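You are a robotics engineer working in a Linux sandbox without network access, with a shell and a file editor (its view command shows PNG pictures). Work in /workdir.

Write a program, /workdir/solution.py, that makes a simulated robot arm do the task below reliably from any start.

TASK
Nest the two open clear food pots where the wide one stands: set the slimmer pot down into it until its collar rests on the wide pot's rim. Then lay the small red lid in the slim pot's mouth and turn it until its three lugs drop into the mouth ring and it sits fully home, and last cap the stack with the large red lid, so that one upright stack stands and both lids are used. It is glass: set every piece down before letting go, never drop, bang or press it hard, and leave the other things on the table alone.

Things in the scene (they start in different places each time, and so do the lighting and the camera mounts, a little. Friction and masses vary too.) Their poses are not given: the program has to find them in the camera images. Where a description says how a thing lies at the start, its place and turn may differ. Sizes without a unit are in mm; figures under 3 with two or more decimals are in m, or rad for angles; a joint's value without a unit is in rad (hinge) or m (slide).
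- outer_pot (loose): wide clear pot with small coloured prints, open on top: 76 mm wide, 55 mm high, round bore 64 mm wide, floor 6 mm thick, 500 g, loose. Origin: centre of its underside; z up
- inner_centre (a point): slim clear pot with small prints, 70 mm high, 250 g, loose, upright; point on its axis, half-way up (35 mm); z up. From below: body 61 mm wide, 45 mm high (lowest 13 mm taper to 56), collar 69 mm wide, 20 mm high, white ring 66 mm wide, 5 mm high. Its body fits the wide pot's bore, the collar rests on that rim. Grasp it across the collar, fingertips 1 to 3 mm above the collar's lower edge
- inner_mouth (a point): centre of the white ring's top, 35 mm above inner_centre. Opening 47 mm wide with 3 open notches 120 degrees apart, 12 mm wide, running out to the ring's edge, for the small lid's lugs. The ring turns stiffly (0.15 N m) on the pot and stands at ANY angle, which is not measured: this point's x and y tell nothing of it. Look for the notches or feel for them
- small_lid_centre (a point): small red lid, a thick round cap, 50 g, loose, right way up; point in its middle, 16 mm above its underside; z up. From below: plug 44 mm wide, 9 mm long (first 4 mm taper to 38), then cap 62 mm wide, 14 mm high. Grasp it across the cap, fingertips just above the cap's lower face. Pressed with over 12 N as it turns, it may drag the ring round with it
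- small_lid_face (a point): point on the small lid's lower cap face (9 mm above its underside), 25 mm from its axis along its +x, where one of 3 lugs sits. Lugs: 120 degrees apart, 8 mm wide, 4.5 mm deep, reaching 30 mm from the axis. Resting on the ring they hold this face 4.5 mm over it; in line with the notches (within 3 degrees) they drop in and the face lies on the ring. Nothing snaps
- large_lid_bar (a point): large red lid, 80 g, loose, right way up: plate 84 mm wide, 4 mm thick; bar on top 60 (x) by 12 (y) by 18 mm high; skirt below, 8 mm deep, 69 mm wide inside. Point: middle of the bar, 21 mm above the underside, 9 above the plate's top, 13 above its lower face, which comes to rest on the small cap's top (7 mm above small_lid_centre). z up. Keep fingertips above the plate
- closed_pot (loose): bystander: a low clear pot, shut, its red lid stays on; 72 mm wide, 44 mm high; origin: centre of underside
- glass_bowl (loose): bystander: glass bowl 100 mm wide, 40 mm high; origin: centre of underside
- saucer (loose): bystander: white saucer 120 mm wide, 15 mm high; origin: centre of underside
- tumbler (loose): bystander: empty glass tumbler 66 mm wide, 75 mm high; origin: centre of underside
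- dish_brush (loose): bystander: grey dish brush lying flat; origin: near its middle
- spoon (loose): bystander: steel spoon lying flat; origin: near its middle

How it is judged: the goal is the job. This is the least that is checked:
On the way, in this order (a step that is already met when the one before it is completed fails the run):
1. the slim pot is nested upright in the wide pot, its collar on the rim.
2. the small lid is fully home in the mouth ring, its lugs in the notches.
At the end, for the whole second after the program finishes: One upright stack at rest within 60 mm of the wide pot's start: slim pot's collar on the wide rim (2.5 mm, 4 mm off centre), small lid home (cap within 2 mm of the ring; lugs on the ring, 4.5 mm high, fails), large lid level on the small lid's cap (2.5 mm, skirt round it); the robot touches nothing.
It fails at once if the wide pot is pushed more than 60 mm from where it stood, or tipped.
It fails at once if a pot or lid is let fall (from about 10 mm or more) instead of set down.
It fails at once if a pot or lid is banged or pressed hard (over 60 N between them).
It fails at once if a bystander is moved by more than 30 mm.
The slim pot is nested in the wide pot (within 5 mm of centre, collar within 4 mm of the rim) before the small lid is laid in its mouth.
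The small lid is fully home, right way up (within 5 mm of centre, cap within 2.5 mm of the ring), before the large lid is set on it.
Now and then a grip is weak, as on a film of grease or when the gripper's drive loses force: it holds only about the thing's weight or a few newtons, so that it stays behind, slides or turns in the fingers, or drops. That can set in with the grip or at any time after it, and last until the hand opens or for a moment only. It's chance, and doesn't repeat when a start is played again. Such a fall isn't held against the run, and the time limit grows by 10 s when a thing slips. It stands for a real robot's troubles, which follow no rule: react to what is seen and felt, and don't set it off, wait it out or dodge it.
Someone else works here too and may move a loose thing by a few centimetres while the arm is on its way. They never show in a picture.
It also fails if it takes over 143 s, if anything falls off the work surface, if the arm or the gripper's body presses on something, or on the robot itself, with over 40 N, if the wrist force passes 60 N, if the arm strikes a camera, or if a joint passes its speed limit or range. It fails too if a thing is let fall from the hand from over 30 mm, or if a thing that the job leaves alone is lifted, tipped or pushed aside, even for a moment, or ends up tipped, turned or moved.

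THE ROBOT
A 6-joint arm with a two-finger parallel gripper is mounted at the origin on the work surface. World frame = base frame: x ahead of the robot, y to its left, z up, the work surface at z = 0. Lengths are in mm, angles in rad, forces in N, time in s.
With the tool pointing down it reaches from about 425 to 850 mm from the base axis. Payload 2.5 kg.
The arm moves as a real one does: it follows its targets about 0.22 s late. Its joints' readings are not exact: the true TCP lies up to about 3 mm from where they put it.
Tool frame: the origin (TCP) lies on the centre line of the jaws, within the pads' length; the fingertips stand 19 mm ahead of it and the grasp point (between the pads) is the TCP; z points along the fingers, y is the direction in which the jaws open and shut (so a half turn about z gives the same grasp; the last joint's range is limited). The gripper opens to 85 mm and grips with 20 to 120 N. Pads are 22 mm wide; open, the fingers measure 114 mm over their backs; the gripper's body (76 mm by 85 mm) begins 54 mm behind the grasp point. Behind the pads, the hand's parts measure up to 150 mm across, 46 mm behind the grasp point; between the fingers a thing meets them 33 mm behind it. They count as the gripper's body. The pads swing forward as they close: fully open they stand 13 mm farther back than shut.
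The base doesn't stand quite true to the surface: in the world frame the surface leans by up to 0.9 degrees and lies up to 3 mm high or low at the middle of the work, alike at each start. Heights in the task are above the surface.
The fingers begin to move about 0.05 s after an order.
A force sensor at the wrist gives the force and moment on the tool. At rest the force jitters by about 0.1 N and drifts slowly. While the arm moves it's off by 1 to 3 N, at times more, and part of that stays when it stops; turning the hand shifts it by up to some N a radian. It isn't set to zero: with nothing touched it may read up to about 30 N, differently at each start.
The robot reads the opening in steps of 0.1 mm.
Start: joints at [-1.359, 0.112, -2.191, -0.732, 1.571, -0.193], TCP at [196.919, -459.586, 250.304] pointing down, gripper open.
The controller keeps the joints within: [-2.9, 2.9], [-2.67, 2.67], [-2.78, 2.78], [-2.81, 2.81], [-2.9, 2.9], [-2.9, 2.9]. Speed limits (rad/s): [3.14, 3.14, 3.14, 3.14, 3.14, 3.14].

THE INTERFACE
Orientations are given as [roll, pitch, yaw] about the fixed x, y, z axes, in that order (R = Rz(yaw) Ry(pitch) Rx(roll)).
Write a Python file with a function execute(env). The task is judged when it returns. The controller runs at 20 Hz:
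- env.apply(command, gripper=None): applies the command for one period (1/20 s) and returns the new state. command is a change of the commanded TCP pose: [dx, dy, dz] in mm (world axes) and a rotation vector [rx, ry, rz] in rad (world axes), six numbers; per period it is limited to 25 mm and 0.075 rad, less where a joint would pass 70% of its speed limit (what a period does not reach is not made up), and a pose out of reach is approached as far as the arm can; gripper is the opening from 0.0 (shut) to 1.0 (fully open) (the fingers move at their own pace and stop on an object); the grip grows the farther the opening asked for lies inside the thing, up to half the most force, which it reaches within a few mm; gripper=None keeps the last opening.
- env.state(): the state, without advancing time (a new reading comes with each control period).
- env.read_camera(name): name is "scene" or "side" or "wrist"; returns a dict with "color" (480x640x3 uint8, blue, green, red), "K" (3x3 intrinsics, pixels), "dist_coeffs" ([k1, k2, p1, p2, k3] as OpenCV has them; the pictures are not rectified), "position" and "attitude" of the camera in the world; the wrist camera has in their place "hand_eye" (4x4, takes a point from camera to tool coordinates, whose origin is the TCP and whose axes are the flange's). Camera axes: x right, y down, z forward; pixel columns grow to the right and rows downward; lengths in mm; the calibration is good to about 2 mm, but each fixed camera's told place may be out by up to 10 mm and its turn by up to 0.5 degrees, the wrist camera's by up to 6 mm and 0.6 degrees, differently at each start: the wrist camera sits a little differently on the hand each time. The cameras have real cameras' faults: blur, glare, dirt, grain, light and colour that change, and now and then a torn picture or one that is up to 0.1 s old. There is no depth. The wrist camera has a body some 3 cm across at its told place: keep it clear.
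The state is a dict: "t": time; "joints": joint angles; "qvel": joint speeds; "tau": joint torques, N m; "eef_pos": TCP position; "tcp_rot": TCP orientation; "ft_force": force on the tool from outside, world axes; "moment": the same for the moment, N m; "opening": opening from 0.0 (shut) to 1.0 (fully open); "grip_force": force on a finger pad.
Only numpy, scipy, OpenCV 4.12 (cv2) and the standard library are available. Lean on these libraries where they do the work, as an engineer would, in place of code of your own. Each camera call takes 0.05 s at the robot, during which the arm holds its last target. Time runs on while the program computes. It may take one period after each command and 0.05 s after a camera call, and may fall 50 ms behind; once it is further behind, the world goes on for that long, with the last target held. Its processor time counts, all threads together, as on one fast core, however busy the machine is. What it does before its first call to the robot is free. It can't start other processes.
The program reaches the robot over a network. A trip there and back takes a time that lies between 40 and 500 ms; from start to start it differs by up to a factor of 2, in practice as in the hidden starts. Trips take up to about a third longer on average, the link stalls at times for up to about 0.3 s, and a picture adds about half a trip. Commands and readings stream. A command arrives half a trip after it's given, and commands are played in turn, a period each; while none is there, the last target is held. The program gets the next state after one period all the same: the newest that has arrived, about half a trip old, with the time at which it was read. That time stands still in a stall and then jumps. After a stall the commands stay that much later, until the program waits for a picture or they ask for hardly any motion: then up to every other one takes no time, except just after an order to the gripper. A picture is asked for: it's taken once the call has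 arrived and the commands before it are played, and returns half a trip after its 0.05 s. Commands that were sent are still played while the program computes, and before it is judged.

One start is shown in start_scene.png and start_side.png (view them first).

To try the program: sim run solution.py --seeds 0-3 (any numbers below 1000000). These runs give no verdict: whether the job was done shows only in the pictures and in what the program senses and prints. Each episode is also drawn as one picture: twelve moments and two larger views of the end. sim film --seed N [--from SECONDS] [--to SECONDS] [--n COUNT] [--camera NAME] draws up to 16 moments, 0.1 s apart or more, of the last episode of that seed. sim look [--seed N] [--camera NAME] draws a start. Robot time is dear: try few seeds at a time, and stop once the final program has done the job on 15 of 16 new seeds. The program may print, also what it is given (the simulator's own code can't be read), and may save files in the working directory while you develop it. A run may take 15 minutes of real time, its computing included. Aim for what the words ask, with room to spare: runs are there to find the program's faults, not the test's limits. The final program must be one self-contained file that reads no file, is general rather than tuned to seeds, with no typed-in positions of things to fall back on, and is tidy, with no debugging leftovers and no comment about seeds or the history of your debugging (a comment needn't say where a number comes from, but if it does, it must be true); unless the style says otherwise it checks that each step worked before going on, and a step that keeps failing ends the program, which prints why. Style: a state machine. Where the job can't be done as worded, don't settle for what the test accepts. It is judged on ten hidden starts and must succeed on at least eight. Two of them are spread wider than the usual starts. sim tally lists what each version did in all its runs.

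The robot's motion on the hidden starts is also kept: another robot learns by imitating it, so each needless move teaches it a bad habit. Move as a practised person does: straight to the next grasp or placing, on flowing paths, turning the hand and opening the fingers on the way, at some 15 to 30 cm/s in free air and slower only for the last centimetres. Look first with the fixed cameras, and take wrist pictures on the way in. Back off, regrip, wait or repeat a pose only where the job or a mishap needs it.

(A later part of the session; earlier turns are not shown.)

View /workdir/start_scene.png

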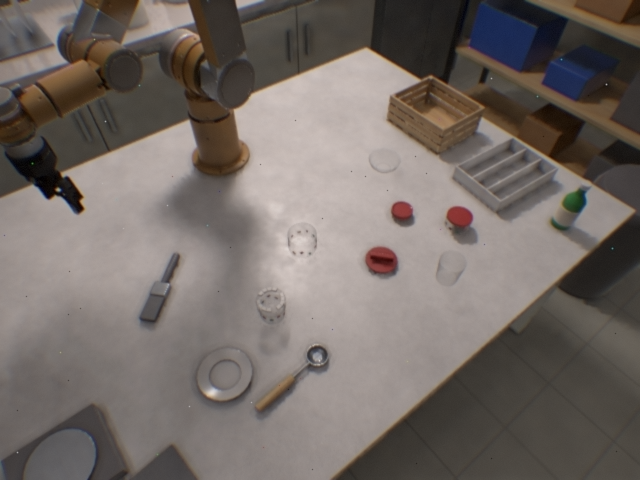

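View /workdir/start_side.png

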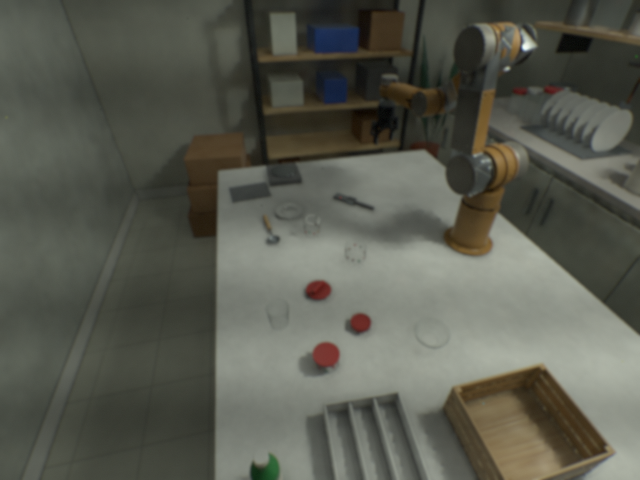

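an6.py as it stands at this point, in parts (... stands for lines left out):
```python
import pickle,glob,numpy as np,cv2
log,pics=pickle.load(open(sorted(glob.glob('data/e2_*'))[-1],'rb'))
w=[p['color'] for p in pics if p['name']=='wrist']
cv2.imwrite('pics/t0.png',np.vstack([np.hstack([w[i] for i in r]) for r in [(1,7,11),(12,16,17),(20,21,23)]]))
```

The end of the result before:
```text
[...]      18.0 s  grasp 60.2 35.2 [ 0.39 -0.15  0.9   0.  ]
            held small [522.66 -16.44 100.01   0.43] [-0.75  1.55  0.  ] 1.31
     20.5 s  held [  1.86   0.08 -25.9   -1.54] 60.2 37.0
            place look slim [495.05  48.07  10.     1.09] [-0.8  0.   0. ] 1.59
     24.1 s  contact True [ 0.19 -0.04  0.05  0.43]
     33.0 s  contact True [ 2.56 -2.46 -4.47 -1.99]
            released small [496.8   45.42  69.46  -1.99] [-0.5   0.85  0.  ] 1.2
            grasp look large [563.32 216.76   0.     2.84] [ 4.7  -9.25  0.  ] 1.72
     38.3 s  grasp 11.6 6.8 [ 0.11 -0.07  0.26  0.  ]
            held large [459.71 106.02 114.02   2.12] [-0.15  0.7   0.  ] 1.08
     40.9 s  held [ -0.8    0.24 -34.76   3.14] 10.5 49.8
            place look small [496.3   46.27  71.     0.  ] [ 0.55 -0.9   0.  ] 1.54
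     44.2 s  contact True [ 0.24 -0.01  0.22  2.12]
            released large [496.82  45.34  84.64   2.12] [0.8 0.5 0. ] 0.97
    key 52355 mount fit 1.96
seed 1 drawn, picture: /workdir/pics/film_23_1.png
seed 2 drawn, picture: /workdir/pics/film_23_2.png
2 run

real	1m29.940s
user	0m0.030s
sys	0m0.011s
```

View /workdir/pics/film_23_2.png

```bash
cd /workdir; cat > show.py <<'E'
import sys,pickle
from solution import *
import solution
L,P,F=pickle.load(open('data/r_%s.pkl'%sys.argv[1],'rb'))
ims={}
for tag,i,rot,pos,name,guess,pose,fit in F:
    v=View(P[i],rot,pos)
    if i not in ims:
        lo,hi=np.percentile(v.image,[1,99.8]); ims[i]=cv2.putText(np.clip((v.image-lo)/(hi-lo)*255,0,255).astype(np.uint8),'%.1f'%P[i]['after']['t'],(5,20),0,.6,(0,255,255))
    O=PIECES[name].outline; pl=Rot.from_rotvec(pose[3]*UP).apply(O.strokes)+pose[:3]; p,a=pl[0::2],pl[1::2]; al,s=a-p,pos-p
    seen=(al[:,1]*s[:,0]-al[:,0]*s[:,1])*O.side>=0
    for u in v.project(p[seen]):
        if 0<=u[0]<639 and 0<=u[1]<479: ims[i][int(u[1]+.5),int(u[0]+.5)]=(255,255,0) if PIECES[name].red else (0,0,255)
ims=[x[20:460,80:520] if len(sys.argv)<3 else x for x in ims.values()]
while len(ims)%3: ims.append(ims[0]*0)
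cv2.imwrite('pics/t0.png',np.vstack([np.hstack(ims[i:i+3]) for i in range(0,len(ims),3)]))
E
cat > tr.py <<'E'
import sys,pickle,numpy as np
np.set_printoptions(suppress=True,precision=2,linewidth=200)
L,P,F=pickle.load(open('data/r_%s.pkl'%sys.argv[1],'rb')); a,b=map(float,sys.argv[2:4]); n=int(sys.argv[4]) if len(sys.argv)>4 else 1
for s,t,g,p in L[::n]:
    if a<s['t']<b: print('%.2f'%s['t'],t,p,s['ft_force'].round(1),round(s['moment'][2],3),round(s['opening']*85,1),round(s['grip_force'],1))
E
python3 show.py 52355; python3 tr.py 52355 22.3 33.2 2
```

View /workdir/pics/t0.png

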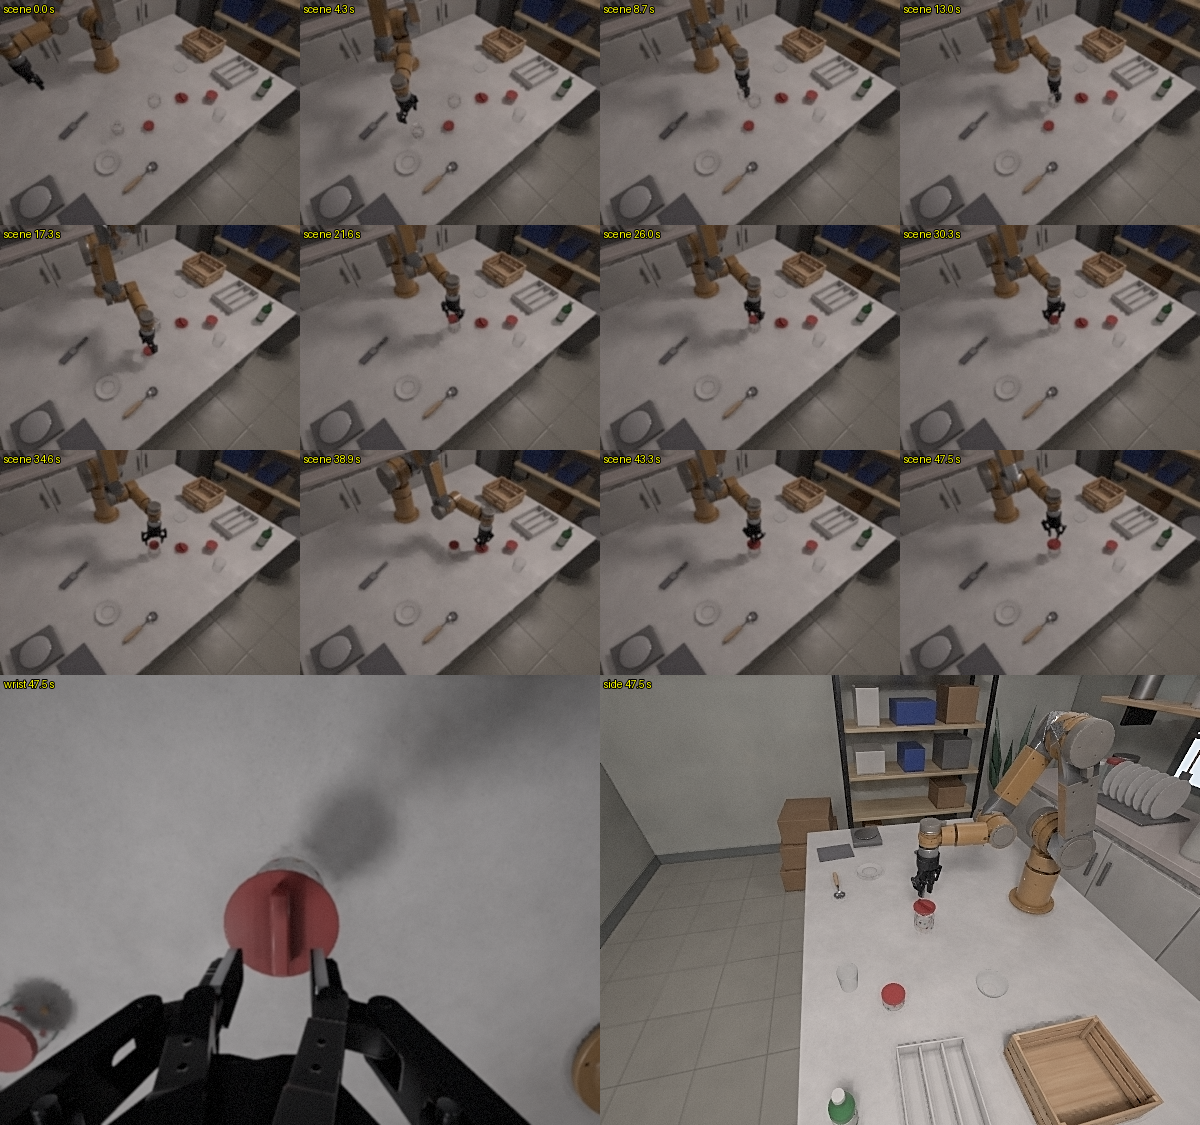

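```text
22.40 [495.06  46.4  103.05   1.97] [495.15  46.26 103.84   1.97] [ -0.6  -4.  -15.5] -0.057 60.2 37.0
22.48 [495.06  46.4  102.88   1.97] [495.16  46.32 103.69   1.97] [ -0.7  -4.1 -15.6] -0.048 60.2 37.0
22.60 [495.06  46.4  102.76   1.97] [495.14  46.35 103.59   1.97] [ -0.8  -4.2 -15.8] -0.065 60.2 37.0
22.70 [495.06  46.4  102.67   1.97] [495.11  46.37 103.52   1.97] [ -0.7  -4.2 -15.6] -0.072 60.2 37.0
22.78 [495.06  46.4  102.59   1.97] [495.12  46.38 103.46   1.97] [ -1.   -4.2 -15.5] -0.058 60.2 37.0
22.90 [495.06  46.4  102.36   1.97] [495.09  46.38 103.25   1.97] [ -0.8  -4.  -15.6] -0.067 60.2 37.0
23.00 [495.06  46.4  102.13   1.97] [495.06  46.38 103.04   1.97] [ -0.9  -4.  -15.4] -0.053 60.2 37.0
23.06 [495.06  46.4  101.95   1.97] [495.06  46.38 102.88   1.97] [ -0.8  -4.  -15.5] -0.051 60.2 37.0
23.18 [495.06  46.4  101.86   1.97] [495.06  46.38 102.81   1.97] [ -0.6  -3.9 -15.4] -0.046 60.2 37.0
23.29 [495.06  46.4  101.71   1.97] [495.06  46.38 102.68   1.97] [ -0.9  -3.9 -15.2] -0.06 60.2 37.0
23.40 [495.06  46.4  101.56   1.97] [495.07  46.38 102.55   1.97] [ -0.8  -3.6 -15.4] -0.042 60.2 37.0
23.44 [495.06  46.4  101.32   1.97] [495.06  46.38 102.33   1.97] [ -1.   -4.  -15.2] -0.058 60.2 37.0
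23.59 [495.06  46.4  101.2    1.97] [495.06  46.38 102.23   1.97] [ -0.6  -3.9 -15.2] -0.057 60.2 37.0
23.67 [495.06  46.4  100.96   1.97] [495.06  46.39 102.01   1.97] [ -0.9  -3.9 -15.4] -0.053 60.2 37.0
23.77 [495.06  46.4  100.75   1.97] [495.06  46.38 101.82   1.97] [ -0.7  -3.9 -15.3] -0.057 60.2 37.0
23.89 [495.06  46.4  100.56   1.97] [495.06  46.38 101.65   1.97] [ -0.8  -4.  -14.9] -0.067 60.2 37.0
24.00 [495.06  46.4  100.4    1.97] [495.11  46.38 101.51   1.97] [ -1.4  -3.8 -13.7] -0.054 60.2 37.0
24.08 [495.06  46.4  100.34   1.97] [495.23  46.36 101.47   1.97] [ -2.1  -3.7 -11.9] -0.058 60.2 37.1
24.20 [495.06  46.4  100.34   1.97] [495.32  46.35 101.44   1.97] [-3.2 -3.8 -9.5] -0.068 60.2 37.3
24.29 [495.06  46.4  100.34   1.97] [495.4   46.35 101.4    1.97] [-4.  -3.5 -8. ] -0.058 60.2 37.5
24.38 [495.06  46.4  100.34   1.97] [495.5   46.34 101.38   1.97] [-4.6 -3.7 -6.6] -0.051 60.2 37.6
24.50 [495.06  46.4  100.34   1.97] [495.57  46.33 101.35   1.97] [-4.8 -3.8 -6. ] -0.066 60.2 37.8
24.59 [495.06  46.4  100.34   1.97] [495.69  46.32 101.35   1.97] [-4.9 -3.7 -5.4] -0.068 60.2 37.8
24.69 [495.06  46.4  100.34   1.97] [495.7   46.32 101.34   1.97] [-5.3 -3.7 -5.1] -0.069 60.2 37.8
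24.78 [495.06  46.4  100.34   1.97] [495.7   46.32 101.33   1.97] [-5.4 -3.7 -4.9] -0.079 60.2 37.8
24.89 [495.06  46.4  100.34   1.97] [495.71  46.32 101.33   1.97] [-5.4 -3.9 -5. ] -0.079 60.2 37.8
24.99 [495.06  46.4  100.34   1.93] [495.7   46.32 101.33   1.97] [-5.6 -3.5 -4.9] -0.078 60.2 37.8
25.06 [495.06  46.4  100.34   1.89] [495.7   46.32 101.33   1.97] [-5.5 -3.7 -4.9] -0.08 60.2 37.8
25.16 [495.06  46.4  100.34   1.84] [495.71  46.32 101.33   1.97] [-5.5 -3.8 -4.9] -0.071 60.2 37.8
25.28 [495.06  46.4  100.34   1.8 ] [495.7   46.32 101.33   1.97] [-5.5 -3.8 -4.8] -0.063 60.2 37.8
25.39 [495.06  46.4  100.34   1.75] [495.81  46.32 101.36   1.97] [-2.3 -3.7 -8. ] 0.014 60.2 37.7
25.48 [495.06  46.4  100.34   1.71] [495.93  46.31 101.39   1.96] [-1.7 -4.  -8.6] 0.013 60.2 37.6
25.60 [495.06  46.4  100.34   1.67] [495.97  46.29 101.4    1.93] [-1.  -4.2 -8.7] 0.014 60.2 37.6
25.70 [495.06  46.4  100.34   1.62] [495.97  46.28 101.39   1.91] [-1.2 -4.  -8.7] 0.01 60.2 37.6
25.78 [495.06  46.4  100.34   1.58] [495.97  46.29 101.39   1.86] [-0.4 -3.6 -9.2] 0.007 60.2 37.6
25.90 [495.06  46.4  100.34   1.53] [495.96  46.29 101.38   1.82] [-0.5 -4.3 -9.6] 0.016 60.2 37.6
25.98 [495.06  46.4  100.34   1.49] [495.96  46.29 101.37   1.78] [-0.5 -3.9 -9.7] 0.006 60.2 37.5
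26.11 [495.06  46.4  100.34   1.45] [495.94  46.3  101.34   1.73] [ -0.6  -4.5 -10. ] -0.008 60.2 37.5
26.20 [495.06  46.4  100.34   1.4 ] [495.87  46.3  101.24   1.68] [ -0.3  -4.1 -12.2] -0.034 60.2 37.4
26.27 [495.06  46.4  100.34   1.36] [495.7   46.17 101.04   1.65] [ -0.7  -5.1 -13.6] -0.029 60.2 37.3
26.37 [495.06  46.4  100.34   1.31] [495.05  46.47 100.34   1.6 ] [ -1.   -3.8 -16.6] -0.055 60.2 37.0
26.37 [495.06  46.4  100.34   1.27] [494.93  46.44 100.19   1.59] [ -1.   -3.8 -16.6] -0.055 60.2 37.0
26.60 [495.06  46.4  100.34   1.23] [495.14  46.43 100.35   1.51] [ -0.6  -3.5 -15.7] -0.035 60.2 37.0
26.68 [495.06  46.4  100.34   1.18] [495.06  46.4  100.28   1.46] [ -0.3  -3.6 -15.7] -0.039 60.2 37.0
26.80 [495.06  46.4  100.34   1.14] [495.06  46.43 100.29   1.44] [ -0.5  -3.6 -15.2] -0.028 60.2 37.0
26.89 [495.06  46.4  100.34   1.09] [495.06  46.49 100.29   1.39] [ -0.1  -3.4 -15.8] -0.026 60.2 37.0
26.98 [495.06  46.4  100.34   1.05] [495.06  46.55 100.29   1.36] [ -1.1  -3.3 -16.1] -0.026 60.2 37.0
27.09 [495.06  46.4  100.34   1.01] [495.06  46.6  100.29   1.31] [ -0.5  -2.5 -16.1] -0.012 60.2 37.0
27.20 [495.06  46.4  100.34   0.96] [495.06  46.61 100.28   1.27] [ -0.   -2.9 -16.4] -0.012 60.2 37.0
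27.30 [495.06  46.4  100.34   0.92] [495.06  46.6  100.29   1.22] [ -0.4  -2.7 -15.6] -0.021 60.2 37.0
27.39 [495.06  46.4  100.34   0.87] [495.06  46.57 100.29   1.18] [ -0.7  -3.1 -15.8] -0.016 60.2 37.0
27.49 [495.06  46.4  100.34   0.83] [495.07  46.51 100.29   1.14] [  0.3  -3.4 -16.1] -0.015 60.2 37.0
27.60 [495.06  46.4  100.34   0.79] [495.08  46.42 100.3    1.09] [ -0.7  -4.3 -15.9] -0.03 60.2 37.0
27.70 [495.06  46.4  100.34   0.74] [495.08  46.46 100.3    1.05] [ -0.4  -3.1 -15.6] -0.015 60.2 37.0
27.81 [495.06  46.4  100.34   0.7 ] [495.07  46.58 100.29   1.  ] [ -0.5  -3.5 -15.7] 0.006 60.2 37.0
27.88 [495.06  46.4  100.34   0.65] [495.06  46.65 100.29   0.97] [ -0.9  -2.9 -15.4] -0.023 60.2 37.0
27.99 [495.06  46.4  100.34   0.61] [495.05  46.68 100.28   0.91] [  0.   -2.3 -15.7] 0.01 60.2 37.0
28.07 [495.06  46.4  100.34   0.57] [495.05  46.69 100.28   0.89] [ -0.3  -2.8 -15.4] 0.001 60.2 37.0
28.19 [495.06  46.4  100.34   0.52] [495.05  46.67 100.28   0.83] [ -0.6  -2.6 -15.5] -0.026 60.2 37.0
28.30 [495.06  46.4  100.34   0.48] [495.06  46.64 100.29   0.78] [ -0.5  -2.9 -15.6] 0.01 60.2 37.0
28.36 [495.06  46.4  100.34   0.43] [495.06  46.6  100.29   0.75] [ -0.3  -3.2 -15. ] -0.002 60.2 37.0
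28.48 [495.06  46.4  100.34   0.39] [495.07  46.52 100.29   0.71] [  0.6  -3.1 -15.8] -0.008 60.2 37.0
28.59 [495.06  46.4  100.34   0.35] [495.08  46.52 100.31   0.66] [ -0.1  -2.7 -16.1] 0.028 60.2 37.0
28.68 [495.06  46.4  100.34   0.3 ] [495.07  46.66 100.3    0.61] [  0.5  -2.3 -15.6] 0.016 60.1 37.0
28.75 [495.06  46.4  100.34   0.26] [495.05  46.73 100.28   0.58] [ -0.3  -1.6 -15.4] 0.034 60.1 37.0
28.90 [495.06  46.4  100.34   0.21] [495.04  46.88 100.28   0.52] [ -1.2  -1.5 -15.4] 0.021 60.1 37.0
28.99 [495.06  46.4  100.34   0.17] [495.03  46.91 100.28   0.48] [ -0.3  -1.7 -14.6] 0.018 60.1 37.0
29.11 [495.06  46.4  100.34   0.13] [495.03  46.9  100.27   0.43] [ -0.3  -2.5 -15.4] 0.027 60.1 37.0
29.20 [495.06  46.4  100.34   0.08] [495.03  46.86 100.28   0.39] [ -1.   -2.9 -14.9] 0.019 60.1 37.0
29.30 [495.06  46.4  100.34   0.04] [495.03  46.79 100.28   0.34] [ -0.4  -3.2 -15.9] 0.031 60.1 37.0
29.40 [495.06  46.4  100.34  -0.01] [495.05  46.71 100.3    0.31] [ -0.1  -2.9 -15.4] 0.019 60.1 37.0
29.48 [495.06  46.4  100.34  -0.05] [495.06  46.82 100.3    0.25] [  0.4  -2.5 -15.3] 0.037 60.1 37.0
29.59 [495.06  46.4  100.34  -0.09] [495.08  46.84 100.31   0.21] [ -0.1  -2.6 -15.2] 0.044 60.1 37.0
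29.69 [495.06  46.4  100.34  -0.14] [495.06  46.88 100.31   0.17] [ -0.3  -1.7 -15.3] 0.044 60.1 37.0
29.77 [495.06  46.4  100.34  -0.18] [495.07  46.83 100.31   0.13] [ -0.9  -2.1 -15.6] 0.041 60.1 37.0
29.89 [495.06  46.4  100.34  -0.23] [495.06  46.87 100.3    0.1 ] [ -1.   -2.4 -15.8] 0.046 60.1 37.0
29.99 [495.06  46.4  100.34  -0.27] [495.07  46.87 100.3    0.03] [ -0.5  -3.1 -15.6] 0.031 60.1 37.0
30.07 [495.06  46.4  100.34  -0.31] [495.06  46.84 100.3    0.01] [  0.4  -2.6 -16.1] 0.051 60.1 37.0
30.20 [495.06  46.4  100.34  -0.36] [495.06  46.77 100.3   -0.05] [ -0.4  -2.7 -15.6] 0.046 60.1 37.0
30.26 [495.06  46.4  100.34  -0.4 ] [495.07  46.68 100.3   -0.09] [ -0.   -3.3 -15.6] 0.036 60.1 37.0
30.38 [495.06  46.4  100.34  -0.45] [495.07  46.65 100.31  -0.14] [ -0.2  -3.5 -16.2] 0.041 60.1 37.0
30.48 [495.06  46.4  100.34  -0.45] [495.07  46.76 100.3   -0.18] [ -0.5  -3.1 -15.3] 0.049 60.1 37.0
30.59 [495.06  46.4  100.34  -0.45] [495.08  46.86 100.31  -0.22] [  0.1  -2.3 -15.7] 0.057 60.1 37.0
30.63 [495.06  46.4  100.34  -0.45] [495.07  46.82 100.31  -0.26] [ -0.6  -2.6 -15.6] 0.065 60.1 37.0
30.63 [495.06  46.4  100.34  -0.45] [495.08  46.83 100.31  -0.27] [ -0.6  -2.6 -15.6] 0.065 60.1 37.0
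30.88 [495.06  46.4  100.34  -0.45] [495.08  46.83 100.31  -0.27] [ -0.1  -2.7 -15.9] 0.064 60.1 37.0
31.00 [495.06  46.4  100.34  -0.45] [495.06  46.8  100.3   -0.4 ] [ -0.3  -2.8 -15.3] 0.053 60.1 37.0
31.09 [495.06  46.4  100.34  -0.45] [495.06  46.77 100.3   -0.43] [ -0.3  -2.8 -15.5] 0.064 60.1 37.0
31.20 [495.06  46.4  100.34  -0.45] [495.07  46.75 100.3   -0.44] [ -0.1  -2.9 -15.8] 0.07 60.1 37.0
31.30 [495.06  46.4   99.74  -0.45] [495.06  46.75 100.3   -0.44] [ -0.1  -3.  -15.6] 0.064 60.1 37.0
31.40 [495.06  46.4   99.14  -0.45] [495.07  46.74 100.3   -0.44] [ -0.   -2.6 -15.9] 0.062 60.1 37.0
31.48 [495.06  46.4   99.06  -0.45] [495.07  46.74 100.31  -0.44] [ -0.1  -2.7 -15.9] 0.062 60.1 37.0
31.60 [495.06  46.4   99.04  -0.45] [495.07  46.74 100.31  -0.44] [  0.2  -2.8 -15.7] 0.071 60.1 37.0
31.70 [495.06  46.4   98.98  -0.45] [495.04  46.73 100.27  -0.45] [  0.1  -2.4 -15.2] 0.07 60.1 37.0
31.77 [495.06  46.4   98.77  -0.45] [495.01  46.71 100.08  -0.45] [  0.7  -2.9 -15.4] 0.058 60.1 37.0
31.88 [495.06  46.4   98.27  -0.45] [494.69  46.54  99.4   -0.45] [  0.4  -2.8 -15.6] 0.04 60.1 37.0
31.98 [495.06  46.4   97.7   -0.45] [494.72  46.53  99.05  -0.45] [ -0.   -2.9 -15.6] 0.043 60.1 37.0
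32.09 [495.06  46.4   97.55  -0.45] [494.77  46.52  98.92  -0.45] [ -0.3  -3.2 -15.6] 0.043 60.1 37.0
32.17 [495.06  46.4   97.48  -0.45] [494.81  46.51  98.87  -0.45] [ -0.4  -2.8 -15.6] 0.051 60.1 37.0
32.30 [495.06  46.4   97.37  -0.45] [494.85  46.45  98.78  -0.45] [ -0.5  -2.7 -15.2] 0.066 60.1 37.0
32.38 [495.06  46.4   97.07  -0.45] [494.89  46.41  98.5   -0.45] [ -0.4  -2.7 -15.1] 0.065 60.1 37.0
32.47 [495.06  46.4   96.56  -0.45] [494.89  46.37  98.01  -0.45] [ -0.8  -3.  -15.2] 0.055 60.1 37.0
32.58 [495.06  46.4   96.38  -0.45] [494.89  46.36  97.85  -0.45] [ -0.9  -3.1 -14.8] 0.06 60.2 37.0
32.69 [495.06  46.4   96.01  -0.45] [494.89  46.36  97.5   -0.45] [ -0.8  -3.1 -15. ] 0.064 60.2 37.0
32.77 [495.06  46.4   95.88  -0.45] [494.9   46.36  97.39  -0.45] [ -0.8  -3.1 -14.7] 0.056 60.2 37.0
32.89 [495.06  46.4   95.7   -0.45] [494.9   46.37  97.23  -0.45] [ -1.5  -3.  -14.2] 0.058 60.2 37.0
33.00 [495.06  46.4   95.43  -0.45] [494.94  46.36  96.98  -0.45] [ -2.9  -2.9 -11.2] 0.044 60.2 37.3
33.08 [495.06  46.4   95.4   -0.45] [495.1   46.34  96.93  -0.45] [-5.  -2.9 -7.7] 0.016 60.2 37.6
```

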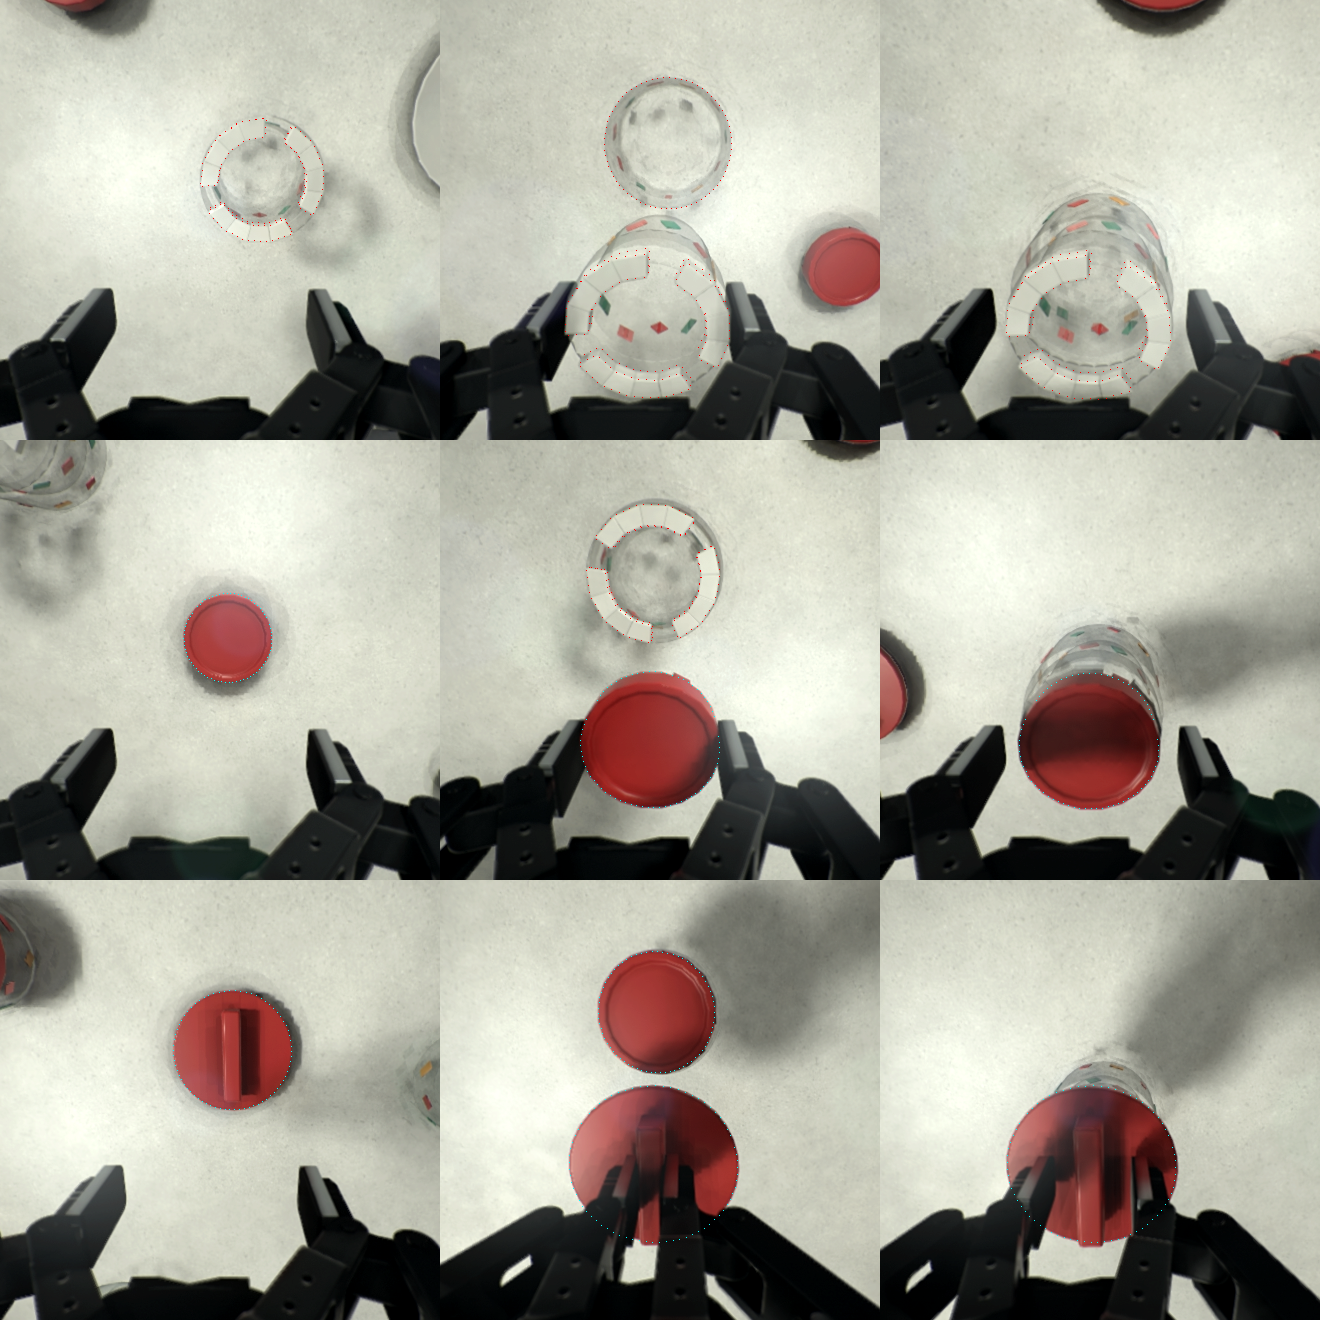

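```bash
cd /workdir; python3 - <<'E'
s=open('solution.py').read()
s=s[:s.index("# ---------------------------------------------------------------------------------------------------\n# The job")]
s=s.replace("tips=47.7","tips=46.8").replace("tips=11.5","tips=11").replace("tips=15.5","tips=15").replace("cylinder_outline(41.4, 6, 12)","cylinder_outline(41.4, 8, 12)")
s=s.replace('''def red_blobs(view):
    """Centre and area, in pixels, of each red patch."""''','''def red_blobs(view, ignored):
    """Centre and area, in pixels, of each red patch but those that show the ignored points."""''')
s=s.replace('''    return blobs


def lid_sightings''','''    return [blob for blob in blobs if all(apart(blob[0], view.project(point)) > 10 for point in ignored)]


def lid_sightings''')
s=s.replace("def find_lids(scene, side, names):","def find_lids(scene, side, names, ignored=()):").replace("red_blobs(scene), red_blobs(side)","red_blobs(scene, ignored), red_blobs(side, ignored)")
s=s.replace('''def find_tumbler(scene, taken):
    """The best match for the one tall bystander, away from the places already taken."""''','''def tumbler_places(scene, taken):
    """The two faint outlines most like the one tall bystander, away from the places already taken."""''')
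s=s.replace("    return cells[tuple(peaks(np.minimum(rim, foot) * allowed, 1, 1)[0][0])]","    return [cells[tuple(cell)] for cell, _ in peaks(np.minimum(rim, foot) * allowed, 2, 30)]")
s=s.replace('''def locate_in_depth(view, name, near, within, below, above):
    """Fit a piece whose height is in doubt, too."""
    fits = [locate(view, name, near + dz * RISE, within, True) for dz in np.arange(-below, above + 1, 6.0)]
    return max(fits, key=lambda fit: fit[1])''','''def locate_in_depth(view, name, near, within, shifts):
    """Fit a piece whose height is in doubt as well, starting from each of the shifts in height."""
    return max((locate(view, name, near + dz * RISE, within, True) for dz in shifts), key=lambda fit: fit[1])''')
s=s.replace("[1, 1, 1, 100]) < 6","[1, 1, 1, 100]) < 7")
s+='''# ---------------------------------------------------------------------------------------------------
# The job

GRASP_LOOK_BACK = 30.0  # the hand stops this far short of a piece for its picture
PLACE_LOOK_BACK = 70.0  # and this far short of the stack, to see past the piece it holds
HOVER = 20.0            # a carried piece's clearance above the stack
SQUEEZE = 2.0           # how far inside a piece the fingers are sent: some 30 N
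HEIGHT_SLACK = 2.3      # heights that differ by less count as the same
HELD_FIT = 0.7          # share of the least outline score asked of a piece between the fingers
TOUCH, BUMP = 3.0, 9.0  # N: a piece is down; a piece has met something on its way down
TWIST_FORCE = (4.0, 10.0)  # N on the ring while the small lid turns
TWIST_SPEED = 0.55      # rad/s
TWIST_SWEEP = 2.5       # rad: a third of a turn, and what the readings lag behind


def yaw_middle(xy):
    """The hand yaw that centres the last joint at a place."""
    return np.arctan2(xy[1], xy[0]) - np.arcsin(SHOULDER_OFFSET / np.hypot(xy[0], xy[1]))


def yaw_choices(xy, along=None):
    """Hand yaws the last joint allows at a place: any, or those in line with a given direction."""
    middle = yaw_middle(xy)
    if along is None:
        return middle + np.linspace(-WRIST_RANGE, WRIST_RANGE, 41)
    yaws = middle + wrapped(along - middle, np.pi) + np.array([-np.pi, 0, np.pi])
    return yaws[np.abs(yaws - middle) < WRIST_RANGE]


class Job:
    """The state machine. Each state is a method that returns the next one.

    survey, then for each piece: approach, grasp, carry, lower, (twist,) release; and withdraw.
    """

    def __init__(self, env):
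        self.robot = Robot(env)
        self.todo = list(ORDER)
        self.poses = {}       # of the pieces, as last known
        self.bystanders = []  # (place, radius, height)
        self.held = None      # pose of the carried piece relative to the hand
        self.bias = 0.0       # by how much the wrist camera misjudges its height there
        self.tare = 0.0       # force reading with the piece hanging free
        self.misses = 0       # wrist pictures in a row that did not show what was sought
        self.setbacks = Counter()

    def run(self):
        state = self.survey
        while state is not None:
            state = state()

    @property
    def name(self):
        return self.todo[0]

    @property
    def piece(self):
        return PIECES[self.name]

    @property
    def stack(self):
        return self.poses[self.piece.base]

    def say(self, text):
        print(f"{self.robot.time:5.1f} s  {text}")

    def setback(self, what, limit=3):
        self.setbacks[what] += 1
        if self.setbacks[what] > limit:
            raise Failure(f"{what}, {self.setbacks[what]} times")
        self.say(what)

    # -- planning

    def visit_cost(self, start, xy, yaw, look_back, tips_height, skip):
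        """Roughly the seconds it takes to look at a place and go there, plus penalties for tight spots."""
        look = xy[:2] - look_back * heading(yaw)
        travel, turn = apart(start, look) / CRUISE, abs(yaw - start[3])
        cost = max(travel, turn / SPIN) + travel + 0.25 * turn
        cost += 0.1 * max(REACH[0] - np.hypot(*look), np.hypot(*look) - REACH[1], 0)
        things = [(pose, PIECES[name].radius, pose[2] + PIECES[name].height)
                  for name, pose in self.poses.items() if name not in skip]
        for place, radius, top in things + self.bystanders:
            if top > tips_height - 8:
                along, across = np.abs(turned(place[:2] - xy[:2], -yaw))
                half_span = np.interp(top - tips_height, [20, 50], [57, 75])
                gap = np.hypot(max(along - 18, 0), max(across - half_span, 0)) - radius
                cost += 0.08 * max(25 - gap, 0)
        return cost

    def place_plan(self, start):
        """The best (cost, yaw) for bringing the piece to the stack."""
        skip = ("wide",) + ORDER[:ORDER.index(self.name) + 1]
        tips_height = self.piece.seat + self.piece.tips
        return min((self.visit_cost(start, self.stack, yaw, PLACE_LOOK_BACK, tips_height, skip), yaw)
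                   for yaw in yaw_choices(self.stack))

    def grasp_yaw(self):
        """The yaw that is best for fetching the piece and bringing it to the stack, taken together."""
        pose = self.poses[self.name]

        def cost(yaw):
            fetch = self.visit_cost(self.robot.target, pose, yaw, GRASP_LOOK_BACK, pose[2] + self.piece.tips, (self.name,))
            return fetch + self.place_plan(np.r_[pose[:3], yaw])[0]

        return min(yaw_choices(pose, pose[3]) if self.name == "large" else yaw_choices(pose)[::2], key=cost)

    def hand_for(self, xy, z, yaw):
        """The hand pose that brings the carried piece to a place and height."""
        return np.r_[xy[:2] - turned(self.held, yaw), z - self.held[2], yaw]

    # -- sensing

    def carried(self):
        """Where the carried piece is."""
        hand = self.robot.pose
        return hand + np.r_[turned(self.held, hand[3]), self.held[2:]]

    def note_carried(self, pose):
        hand = self.robot.pose
        self.held = np.r_[turned(pose - hand, -hand[3]), (pose - hand)[2:]]

    def load(self):
        """The force with which the carried piece presses down."""
        return self.robot.force() - self.tare

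    def hand_is_empty(self):
        return self.robot.grip < 1 and self.robot.opening < self.piece.width - 0.7 * SQUEEZE

    def measure_in_hand(self, view, shifts):
        """The pose of the piece between the fingers, free of assumptions about its height, or None."""
        expected = self.carried()
        pose, fit = locate(view, self.name, expected, 10, True)
        if fit < self.piece.min_fit or abs(pose[2] - expected[2]) > HEIGHT_SLACK:
            pose, fit = max((pose, fit), locate_in_depth(view, self.name, expected, 14, shifts), key=lambda f: f[1])
        DEBUG("in hand", view, self.name, expected, pose, fit)
        return pose if fit > HELD_FIT * self.piece.min_fit else None

    def is_home(self, pose):
        return apart(pose, self.stack) < 8 and abs(pose[2] - self.piece.seat) < HEIGHT_SLACK

    def is_in_mouth(self, pose):
        """Whether this is the small lid with its plug in the ring, home or not."""
        return self.name == "small" and apart(pose, self.stack) < 8 and pose[2] < self.piece.seat + LUG_DEPTH + 2

    # -- moving

    def travel(self, goal, opening=None, unless=None):
        """Rise clear if the hand is low, and go to the goal."""
        here = self.robot.target
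        rise = goal[2] - here[2]
        legs = [(here + rise * RISE, min(200.0, rise / 0.35))] if rise > 3 else []
        return self.robot.move(legs + [(goal, CRUISE)], opening=opening, unless=unless)

    def press(self, lead):
        """Feel the piece down. The stiff arm's force is bounded by never leading the reported height by much."""
        robot = self.robot
        floor = self.piece.seat - self.held[2] - HEIGHT_SLACK
        while self.load() < TOUCH and robot.pose[2] > floor + 0.8 and lead < 2.5 and not self.hand_is_empty():
            lead += 0.01
            drop = np.clip(robot.target[2] - max(robot.pose[2] - lead, floor), 0, 0.3)
            robot.step(robot.target - drop * RISE)

    # -- states

    def survey(self):
        """Find all the pieces, and the taller bystanders, with the fixed cameras."""
        scene, side = self.robot.fixed_view("scene"), self.robot.fixed_view("side")
        found = find_lids(scene, side, list(RED_LIDS))
        found.update(find_pots(scene, side, ["wide", "slim"], list(found.values())))
        missing = [PIECES[name].label for name in PIECES if name not in found]
        if missing:
            self.setback(f"the fixed cameras do not show the {' or the '.join(missing)}", 5)
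            return self.survey
        self.poses = {name: np.r_[found[name], 0, 0] for name in PIECES}
        self.poses["large"][3] = bar_yaw(scene, self.poses["large"])
        self.bystanders = [(place, 33, 75) for place in tumbler_places(scene, list(found.values()))]
        if "closed" in found:
            self.bystanders.append((found["closed"], 36, 44))
        return self.approach

    def approach(self):
        """Go to just short of the piece and find it with the wrist camera."""
        robot, piece, guess = self.robot, self.piece, self.poses[self.name]
        yaw = self.grasp_yaw()
        by_stack = apart(guess, self.stack) < 60
        height = max(TRAVEL_HEIGHT, by_stack * (piece.entry + piece.height + 35)) + 40 * self.misses
        self.travel(np.r_[guess[:2] - GRASP_LOOK_BACK * heading(yaw), height, yaw], max(robot.order, piece.opening))
        robot.settle()
        view = robot.wrist_view()
        fits = [locate(view, self.name, np.r_[guess[:2], 0, 0], 65 + 25 * self.misses)]
        if by_stack:
            fits.append(locate_in_depth(view, self.name, np.r_[self.stack[:2], piece.seat, 0], 30, (0, 6, 12)))
        pose, fit = max(fits, key=lambda f: f[1])
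        DEBUG("grasp look", view, self.name, guess, pose, fit)
        if fit < piece.min_fit:
            self.setback(f"the wrist camera does not show the {piece.label}", 6)
            self.misses += 1
            return self.approach if self.misses < 2 else self.search
        self.misses = 0
        if self.name == "large":
            pose[3] = bar_yaw(view, pose)
        self.poses[self.name] = pose
        if self.is_home(pose):
            return self.next_piece
        if apart(pose, guess) > 55:
            self.setback(f"the {piece.label} lies far from where it was expected")
            return self.approach
        return self.grasp

    def search(self):
        """Raise the hand out of the way and look for the piece with the fixed cameras."""
        robot = self.robot
        self.travel(np.r_[robot.target[:2], 280, robot.target[3]])
        robot.settle()
        scene, side = robot.fixed_view("scene"), robot.fixed_view("side")
        others = {name: pose for name, pose in self.poses.items() if name != self.name}
        if self.piece.red:
            ignored = [pose[:3] + 14 * UP for name, pose in others.items() if PIECES[name].red]
            found = find_lids(scene, side, [self.name, "closed"], ignored)
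        else:
            found = find_pots(scene, side, [self.name], list(others.values()))
        if self.name in found:
            self.poses[self.name] = np.r_[found[self.name], 0, self.poses[self.name][3]]
        else:
            self.setback(f"the fixed cameras do not show the {self.piece.label} standing upright", 1)
        self.misses = 0
        return self.approach

    def grasp(self):
        """Go down round the piece and close the fingers on it."""
        robot, piece, pose = self.robot, self.piece, self.poses[self.name]
        yaw = robot.target[3]
        if self.name == "large":
            yaw = min(yaw_choices(pose, pose[3]), key=lambda choice: abs(choice - yaw))
        goal = np.r_[pose[:2], pose[2] + piece.tips + fingertip_lead(piece.width), yaw]
        above = goal + (piece.height - piece.tips + 10) * RISE
        legs = [(above, 170.0)] if robot.target[2] > above[2] else []
        self.tare = robot.force()
        clear = robot.move(legs + [(goal, 55.0)], 0.5, piece.opening, unless=lambda: self.load() > BUMP)
        if not clear or robot.wait(lambda: self.load() > BUMP, 0.2):
            self.setback(f"the fingers met something on the way down to the {piece.label}")
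            return self.approach
        robot.step(opening=piece.width - SQUEEZE)
        robot.wait(lambda: robot.opening < piece.width + 0.5 and (robot.grip > 5 or self.hand_is_empty()), 1.6)
        if abs(robot.opening - piece.width) > 3 or self.hand_is_empty():
            self.setback(f"the fingers did not close on the {piece.label}")
            robot.step(opening=STROKE)
            robot.wait(lambda: False, 0.3)
            return self.approach
        self.note_carried(pose)
        self.held[1] = 0
        return self.twist if self.is_in_mouth(pose) else self.carry

    def carry(self):
        """Bring the piece to just short of the stack, and measure both in one picture."""
        robot, piece, guess = self.robot, self.piece, self.stack
        yaw = self.place_plan(robot.target)[1]
        look = self.hand_for(guess[:2] - PLACE_LOOK_BACK * heading(yaw), piece.entry + HOVER + 25 * self.misses, yaw)
        if not self.travel(look, unless=self.hand_is_empty):
            return self.lost
        robot.settle()
        view = robot.wrist_view()
        if self.hand_is_empty():
            return self.lost
        self.tare = robot.force(1)
        pose = self.measure_in_hand(view, (-6, -12))
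        base, fit = locate(view, piece.base, guess, 55 + 20 * self.misses)
        DEBUG("place look", view, piece.base, guess, base, fit)
        if pose is None or fit < PIECES[piece.base].min_fit:
            self.setback(f"the wrist camera does not show the {piece.label} upright in the hand" if pose is None
                         else f"the wrist camera does not show the {PIECES[piece.base].label}")
            self.misses += 1
            return self.carry
        self.misses = 0
        self.bias = pose[2] - self.carried()[2]
        if self.bias < -HEIGHT_SLACK:
            self.say(f"the {piece.label} has slid {-self.bias:.0f} mm in the fingers")
            self.bias = 0.0
        else:
            pose, _ = locate(view, self.name, self.carried(), 10)
        self.note_carried(pose)
        for name in ("wide",) + ORDER[:ORDER.index(self.name)]:
            self.poses[name] = np.r_[base[:2], self.poses[name][2:]]
        if apart(base, guess) > 30:
            self.setback("the stack stands far from where it was expected")
            return self.carry
        return self.lower

    def lost(self):
        """The piece has left the fingers: seek it below where that was felt."""
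        self.setback(f"the {self.piece.label} slipped out of the fingers", 4)
        self.poses[self.name] = self.carried() * [1, 1, 0, 1]
        self.misses = 0
        return self.approach

    def lower(self):
        """Move over the stack, enter it and set the piece down."""
        robot, piece = self.robot, self.piece
        rest = piece.seat + (LUG_DEPTH if self.name == "small" else 0)
        heights = [(piece.entry + 12, 150.0), (piece.entry - 1, 32.0), (rest + 7, 80.0), (rest + 0.5, 16.0)]
        legs = [(self.hand_for(self.stack, z, robot.target[3]), speed) for z, speed in heights]
        if piece.entry - 1 < rest + 7:
            del legs[1:3]
            legs.insert(1, (self.hand_for(self.stack, rest + 6, robot.target[3]), 32.0))
        if robot.move(legs, 0.5, unless=lambda: self.load() > BUMP or self.hand_is_empty()):
            self.press(0.7)
        if self.hand_is_empty():
            return self.lost
        if self.carried()[2] > rest + HEIGHT_SLACK:
            return self.blocked
        DEBUGP(f"contact {self.carried()[2] - rest:.2f} load {self.load():.1f} held {self.held} grip {robot.grip:.0f}")
        return self.twist if self.name == "small" else self.release

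    def blocked(self):
        """The piece stopped high: either it has slid down in the fingers and is in, or it missed."""
        robot = self.robot
        robot.move([(np.r_[robot.target[:2], robot.pose[2], robot.target[3]], 200.0)], 0.15)
        robot.settle()
        pose = self.measure_in_hand(robot.wrist_view(), (-6, -12))
        if pose is not None and (self.is_home(pose - self.bias * RISE) or self.is_in_mouth(pose - self.bias * RISE)):
            self.note_carried(pose - self.bias * RISE)
            return self.twist if self.name == "small" else self.release
        self.setback(f"the {self.piece.label} did not go into place")
        return self.carry

    def twist(self):
        """Turn the small lid, lightly pressed, until its lugs drop into the notches, and follow it down."""
        robot = self.robot
        self.press(0.7)
        if not self.is_home(self.carried()):
            way = np.sign(yaw_middle(robot.target) - robot.target[3]) or 1.0
            level, end = robot.pose[2], robot.target[3] + way * TWIST_SWEEP
            speed = 0.0
            while robot.pose[2] > level - 0.55 and (end - robot.target[3]) * way > 0:
                speed = min(speed + TWIST_SPEED / 4, TWIST_SPEED)
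                lead = robot.pose[2] - robot.target[2]
                lift = 0.01 * (self.load() > TWIST_FORCE[1]) - 0.015 * (self.load() < TWIST_FORCE[0] and lead < 2)
                robot.step(robot.target + way * speed * DT * TURN + lift * RISE)
            for share in (0.6, 0.3):
                robot.step(robot.target + share * way * speed * DT * TURN)
            if robot.wait(lambda: robot.pose[2] < level - 0.55, 0.7):
                robot.wait(lambda: self.load() < TOUCH, 0.3)
                self.press(1.5)
            DEBUGP(f"twist {TWIST_SWEEP - (end - robot.target[3]) * way:.2f} depth {self.carried()[2] - self.piece.seat:.2f} load {self.load():.1f}")
        return self.release

    def release(self):
        """Open the fingers, and see that the piece is home before leaving it."""
        robot, piece = self.robot, self.piece
        robot.step(opening=piece.opening)
        robot.wait(lambda: False, 0.2)
        pose = self.measure_in_hand(robot.wrist_view(), (-6, 6))
        if not robot.wait(lambda: robot.opening > piece.opening - 3, 1.5):
            raise Failure(f"the fingers do not let go of the {piece.label}")
        if pose is None:
            self.setback(f"the {piece.label} is not seen where it was set down")
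            self.poses[self.name] = self.carried()
            return self.approach
        self.poses[self.name] = pose = pose - self.bias * RISE
        if self.is_home(pose):
            return self.next_piece
        self.setback(f"the {piece.label} is not home", 4)
        if self.name == "large":
            pose[3] = robot.target[3]
        return self.grasp

    def next_piece(self):
        self.say(f"the {self.piece.label} is home")
        self.poses[self.name][2] = self.piece.seat
        self.todo.pop(0)
        return self.approach if self.todo else self.withdraw

    def withdraw(self):
        self.robot.move([(self.robot.target + 50 * RISE, 150.0)], 0.5)
        self.say("the stack is complete")
        return None


def execute(env):
    job = Job(env)
    try:
        job.run()
    except Failure as failure:
        job.say(f"stopped: {failure}")
'''
open('solution.py','w').write(s)
E
echo "
def DEBUGP(t): _J[0].say('    '+t)" >> tail.txt
cat solution.py tail.txt > dev.py; time sim run dev.py --seeds 3-6
```

```text
seed 3: ran (49.38 s, 0.17 s of it while the program computed)
  peaks (forces smoothed over 0.04 s; joint_speed as a share of its limit): {'wrist_N': 18.75, 'joint_speed': 0.5}; upsets: ['inner_pot was moved 25 mm at 4.0 s']
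  printed:
            grasp look slim [653.   3.   0.   0.] [-15.65  22.5    0.  ] 1.46
            in hand slim [505.36 -25.17  75.01  -0.16] [-0.2 -0.2 -0.2] 1.29
            place look wide [488. -93.   0.   0.] [-1.85 -0.25  0.  ] 1.62
     14.8 s      contact 0.12 load 3.3 held [ -0.01  -0.12 -59.09   3.76] grip 37
            in hand slim [486.55 -93.42   9.33   1.94] [0.1  0.45 0.2 ] 1.32
     16.0 s  the slim pot is home
            grasp look small [ 582.13 -282.42    0.      0.  ] [-1.95 -1.05  0.  ] 1.7
            in hand small [554.04 -73.71 100.24  -0.96] [-0.6  -0.15  0.4 ] 1.31
            place look slim [486.65 -92.97  10.     1.94] [0.1  0.45 0.  ] 1.35
     28.0 s      contact -0.09 load 3.4 held [  0.41   0.13 -25.32   2.86] grip 29
     31.7 s      twist 0.89 depth -0.08 load 3.5
            in hand small [487.1  -92.67  69.     0.89] [-0.1 -1.   2.8] 1.24
     32.8 s  the small lid is home
            grasp look large [522.61 251.49   0.     1.9 ] [0.2 3.4 0. ] 1.66
            in hand large [468.57 -26.15 114.25   1.84] [ 0.5  -0.75  1.2 ] 1.19
            place look small [487.   -93.67  71.     0.  ] [1.35 0.85 0.  ] 1.61
     45.8 s      contact 0.05 load 3.6 held [  0.59   0.36 -34.41   1.3 ] grip 41
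            in hand large [488.26 -92.8   84.88  -0.  ] [ 0.4  -0.35  2.  ] 1.18
     46.8 s  the large lid is home
     47.6 s  the stack is complete
    key 52866 mount fit 1.98
seed 4: ran (48.23 s, 0.45 s of it while the program computed)
  peaks (forces smoothed over 0.04 s; joint_speed as a share of its limit): {'wrist_N': 23.42, 'joint_speed': 0.5}
  printed:
            grasp look slim [572. 117.   0.   0.] [12.35 -2.35  0.  ] 1.0
            in hand slim [494.86  33.41  75.     1.03] [ 0.1  -0.35  0.  ] 1.27
            place look wide [485. -36.   0.   0.] [13.05 -1.4   0.  ] 1.37
     14.9 s      contact -0.01 load 3.2 held [  0.13   0.15 -59.22   2.75] grip 38
            in hand slim [498.3  -37.53   9.08   1.03] [ 0.1 -0.2  1. ] 1.2
     15.9 s  the slim pot is home
            grasp look small [673.38 114.48   0.     0.  ] [11.05 -4.    0.  ] 1.76
            in hand small [533.61  22.83 100.02  -0.3 ] [-0.65 -1.2  -0.2 ] 1.37
            place look slim [498.4  -37.73  10.     1.03] [0.4  0.45 0.  ] 1.13
     27.2 s      contact 0.33 load 3.7 held [  1.62   0.   -25.05   2.1 ] grip 28
     31.3 s      twist 1.11 depth 0.40 load 3.6
            in hand small [500.63 -36.98  69.49   1.11] [ 0.25 -0.75  1.2 ] 1.37
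     32.4 s  the small lid is home
            grasp look large [ 504.15 -275.5     0.      0.84] [ 9.45 -2.35  0.  ] 1.71
            in hand large [ 481.1  -104.95  114.      1.28] [0.35 1.3  0.6 ] 1.14
            place look small [500.88 -37.73  71.     0.  ] [-0.85  1.55  0.  ] 1.69
     44.7 s      contact 0.07 load 3.8 held [  1.19   0.1  -34.36  -1.28] grip 41
            in hand large [500.05 -36.22  85.06   0.  ] [ 0.4 -0.1  1.8] 1.18
     45.6 s  the large lid is home
     46.5 s  the stack is complete
    key 49983 mount fit 2.04
seed 5: ran (46.66 s, 0.39 s of it while the program computed)
  peaks (forces smoothed over 0.04 s; joint_speed as a share of its limit): {'wrist_N': 23.2, 'joint_speed': 0.41}
  printed:
            grasp look slim [ 530. -231.    0.    0.] [-1.3  5.4  0. ] 1.31
            in hand slim [439.89  40.18  75.39   1.39] [-0.5   1.85  1.8 ] 0.94
            place look wide [413. 105.   0.   0.] [ 3.6 -1.6  0. ] 1.77
     14.2 s      contact -0.08 load 3.2 held [  0.88   0.1  -59.16  -0.58] grip 37
            in hand slim [416.89 103.44   9.05   1.39] [0.1  0.15 1.4 ] 1.16
     15.2 s  the slim pot is home
            grasp look small [563.42 160.96   0.     0.  ] [3.1 4.9 0. ] 1.73
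            in hand small [472.31  60.53 100.29   0.55] [-1.15  0.9   0.2 ] 1.4
            place look slim [416.99 103.59  10.     1.39] [ 0.1  -1.45  0.  ] 1.61
     26.3 s      contact 0.13 load 3.2 held [  1.44   0.02 -25.02  -2.48] grip 29
     29.4 s      twist 0.53 depth 0.17 load 3.4
            in hand small [417.86 102.55  69.39  -0.53] [0.3 0.2 2. ] 1.54
     30.5 s  the small lid is home
            grasp look large [610.03 -64.81   0.     0.51] [2.2  3.55 0.  ] 1.67
            in hand large [435.91  35.   114.     1.83] [-0.15  0.85  1.2 ] 1.18
            place look small [418.16 102.75  71.     0.  ] [-0.05 -0.9   0.  ] 1.66
     43.1 s      contact 0.02 load 4.2 held [  0.44   0.08 -34.55  -1.83] grip 41
            in hand large [418.05 101.84  84.91   0.  ] [0.65 0.2  2.6 ] 1.22
     44.1 s  the large lid is home
     44.8 s  the stack is complete
    key 42548 mount fit 1.93
seed 6: ran (53.89 s, 0.5 s of it while the program computed)
  peaks (forces smoothed over 0.04 s; joint_speed as a share of its limit): {'wrist_N': 16.37, 'joint_speed': 0.45}
  printed:
            grasp look slim [ 617. -150.    0.    0.] [-3.15 -2.9   0.  ] 0.85
      5.5 s  the wrist camera does not show the slim pot
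            grasp look slim [ 617. -150.    0.    0.] [-3.45 -3.8   0.  ] 1.07
            in hand slim [ 551.84 -126.91   74.99    0.3 ] [-0.1  0.   0.4] 1.3
            place look wide [ 482. -132.    0.    0.] [-2.75 -0.1   0.  ] 1.27
     16.6 s      contact -0.02 load 3.6 held [  0.34   0.01 -58.95   3.37] grip 32
            in hand slim [ 479.58 -132.34    9.13    0.3 ] [-0.05  0.2   1.2 ] 1.36
     17.7 s  the slim pot is home
            grasp look small [601.63 141.4    0.     0.  ] [ 1.65 -3.15  0.  ] 1.55
            in hand small [532.23 -85.95 100.23   0.11] [-1.2 -1.1  0.6] 1.21
            place look slim [ 479.53 -132.14   10.      0.3 ] [ 1.5  -0.25  0.  ] 0.85
     26.8 s  the wrist camera does not show the slim pot
            in hand small [532.1  -85.95 124.89   0.11] [-1.2  -1.05  0.6 ] 1.22
            place look slim [ 479.53 -132.14   10.      0.3 ] [ 0.85 -0.9   0.  ] 0.94
     32.0 s      contact 0.07 load 3.5 held [  1.61   0.05 -25.23   2.42] grip 28
     35.5 s      twist 0.81 depth 0.08 load 3.8
            in hand small [ 481.79 -133.61   69.33    0.81] [ 0.2  -0.55  2.  ] 1.26
     36.7 s  the small lid is home
            grasp look large [454.38 148.21   0.     2.56] [ 1.55 -0.95  0.  ] 1.65
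            in hand large [451.65 -70.97 113.99   2.02] [ 0.15 -0.3   0.6 ] 1.07
            place look small [ 481.99 -134.16   71.      0.  ] [0.95 0.5  0.  ] 1.48
     50.2 s      contact -1.50 load 1.5 held [  0.     0.05 -34.4    1.12] grip 10
            in hand large [ 482.74 -133.52   83.47   -0.  ] [ 0.3 -0.   2.4] 1.05
     51.3 s  the large lid is home
     52.0 s  the stack is complete
    key 36841 mount fit 1.97
seed 3 drawn, picture: /workdir/pics/film_27_3.png
seed 4 drawn, picture: /workdir/pics/film_27_4.png
seed 5 drawn, picture: /workdir/pics/film_27_5.png
seed 6 drawn, picture: /workdir/pics/film_27_6.png
4 run

real	1m26.607s
user	0m0.033s
sys	0m0.005s
```

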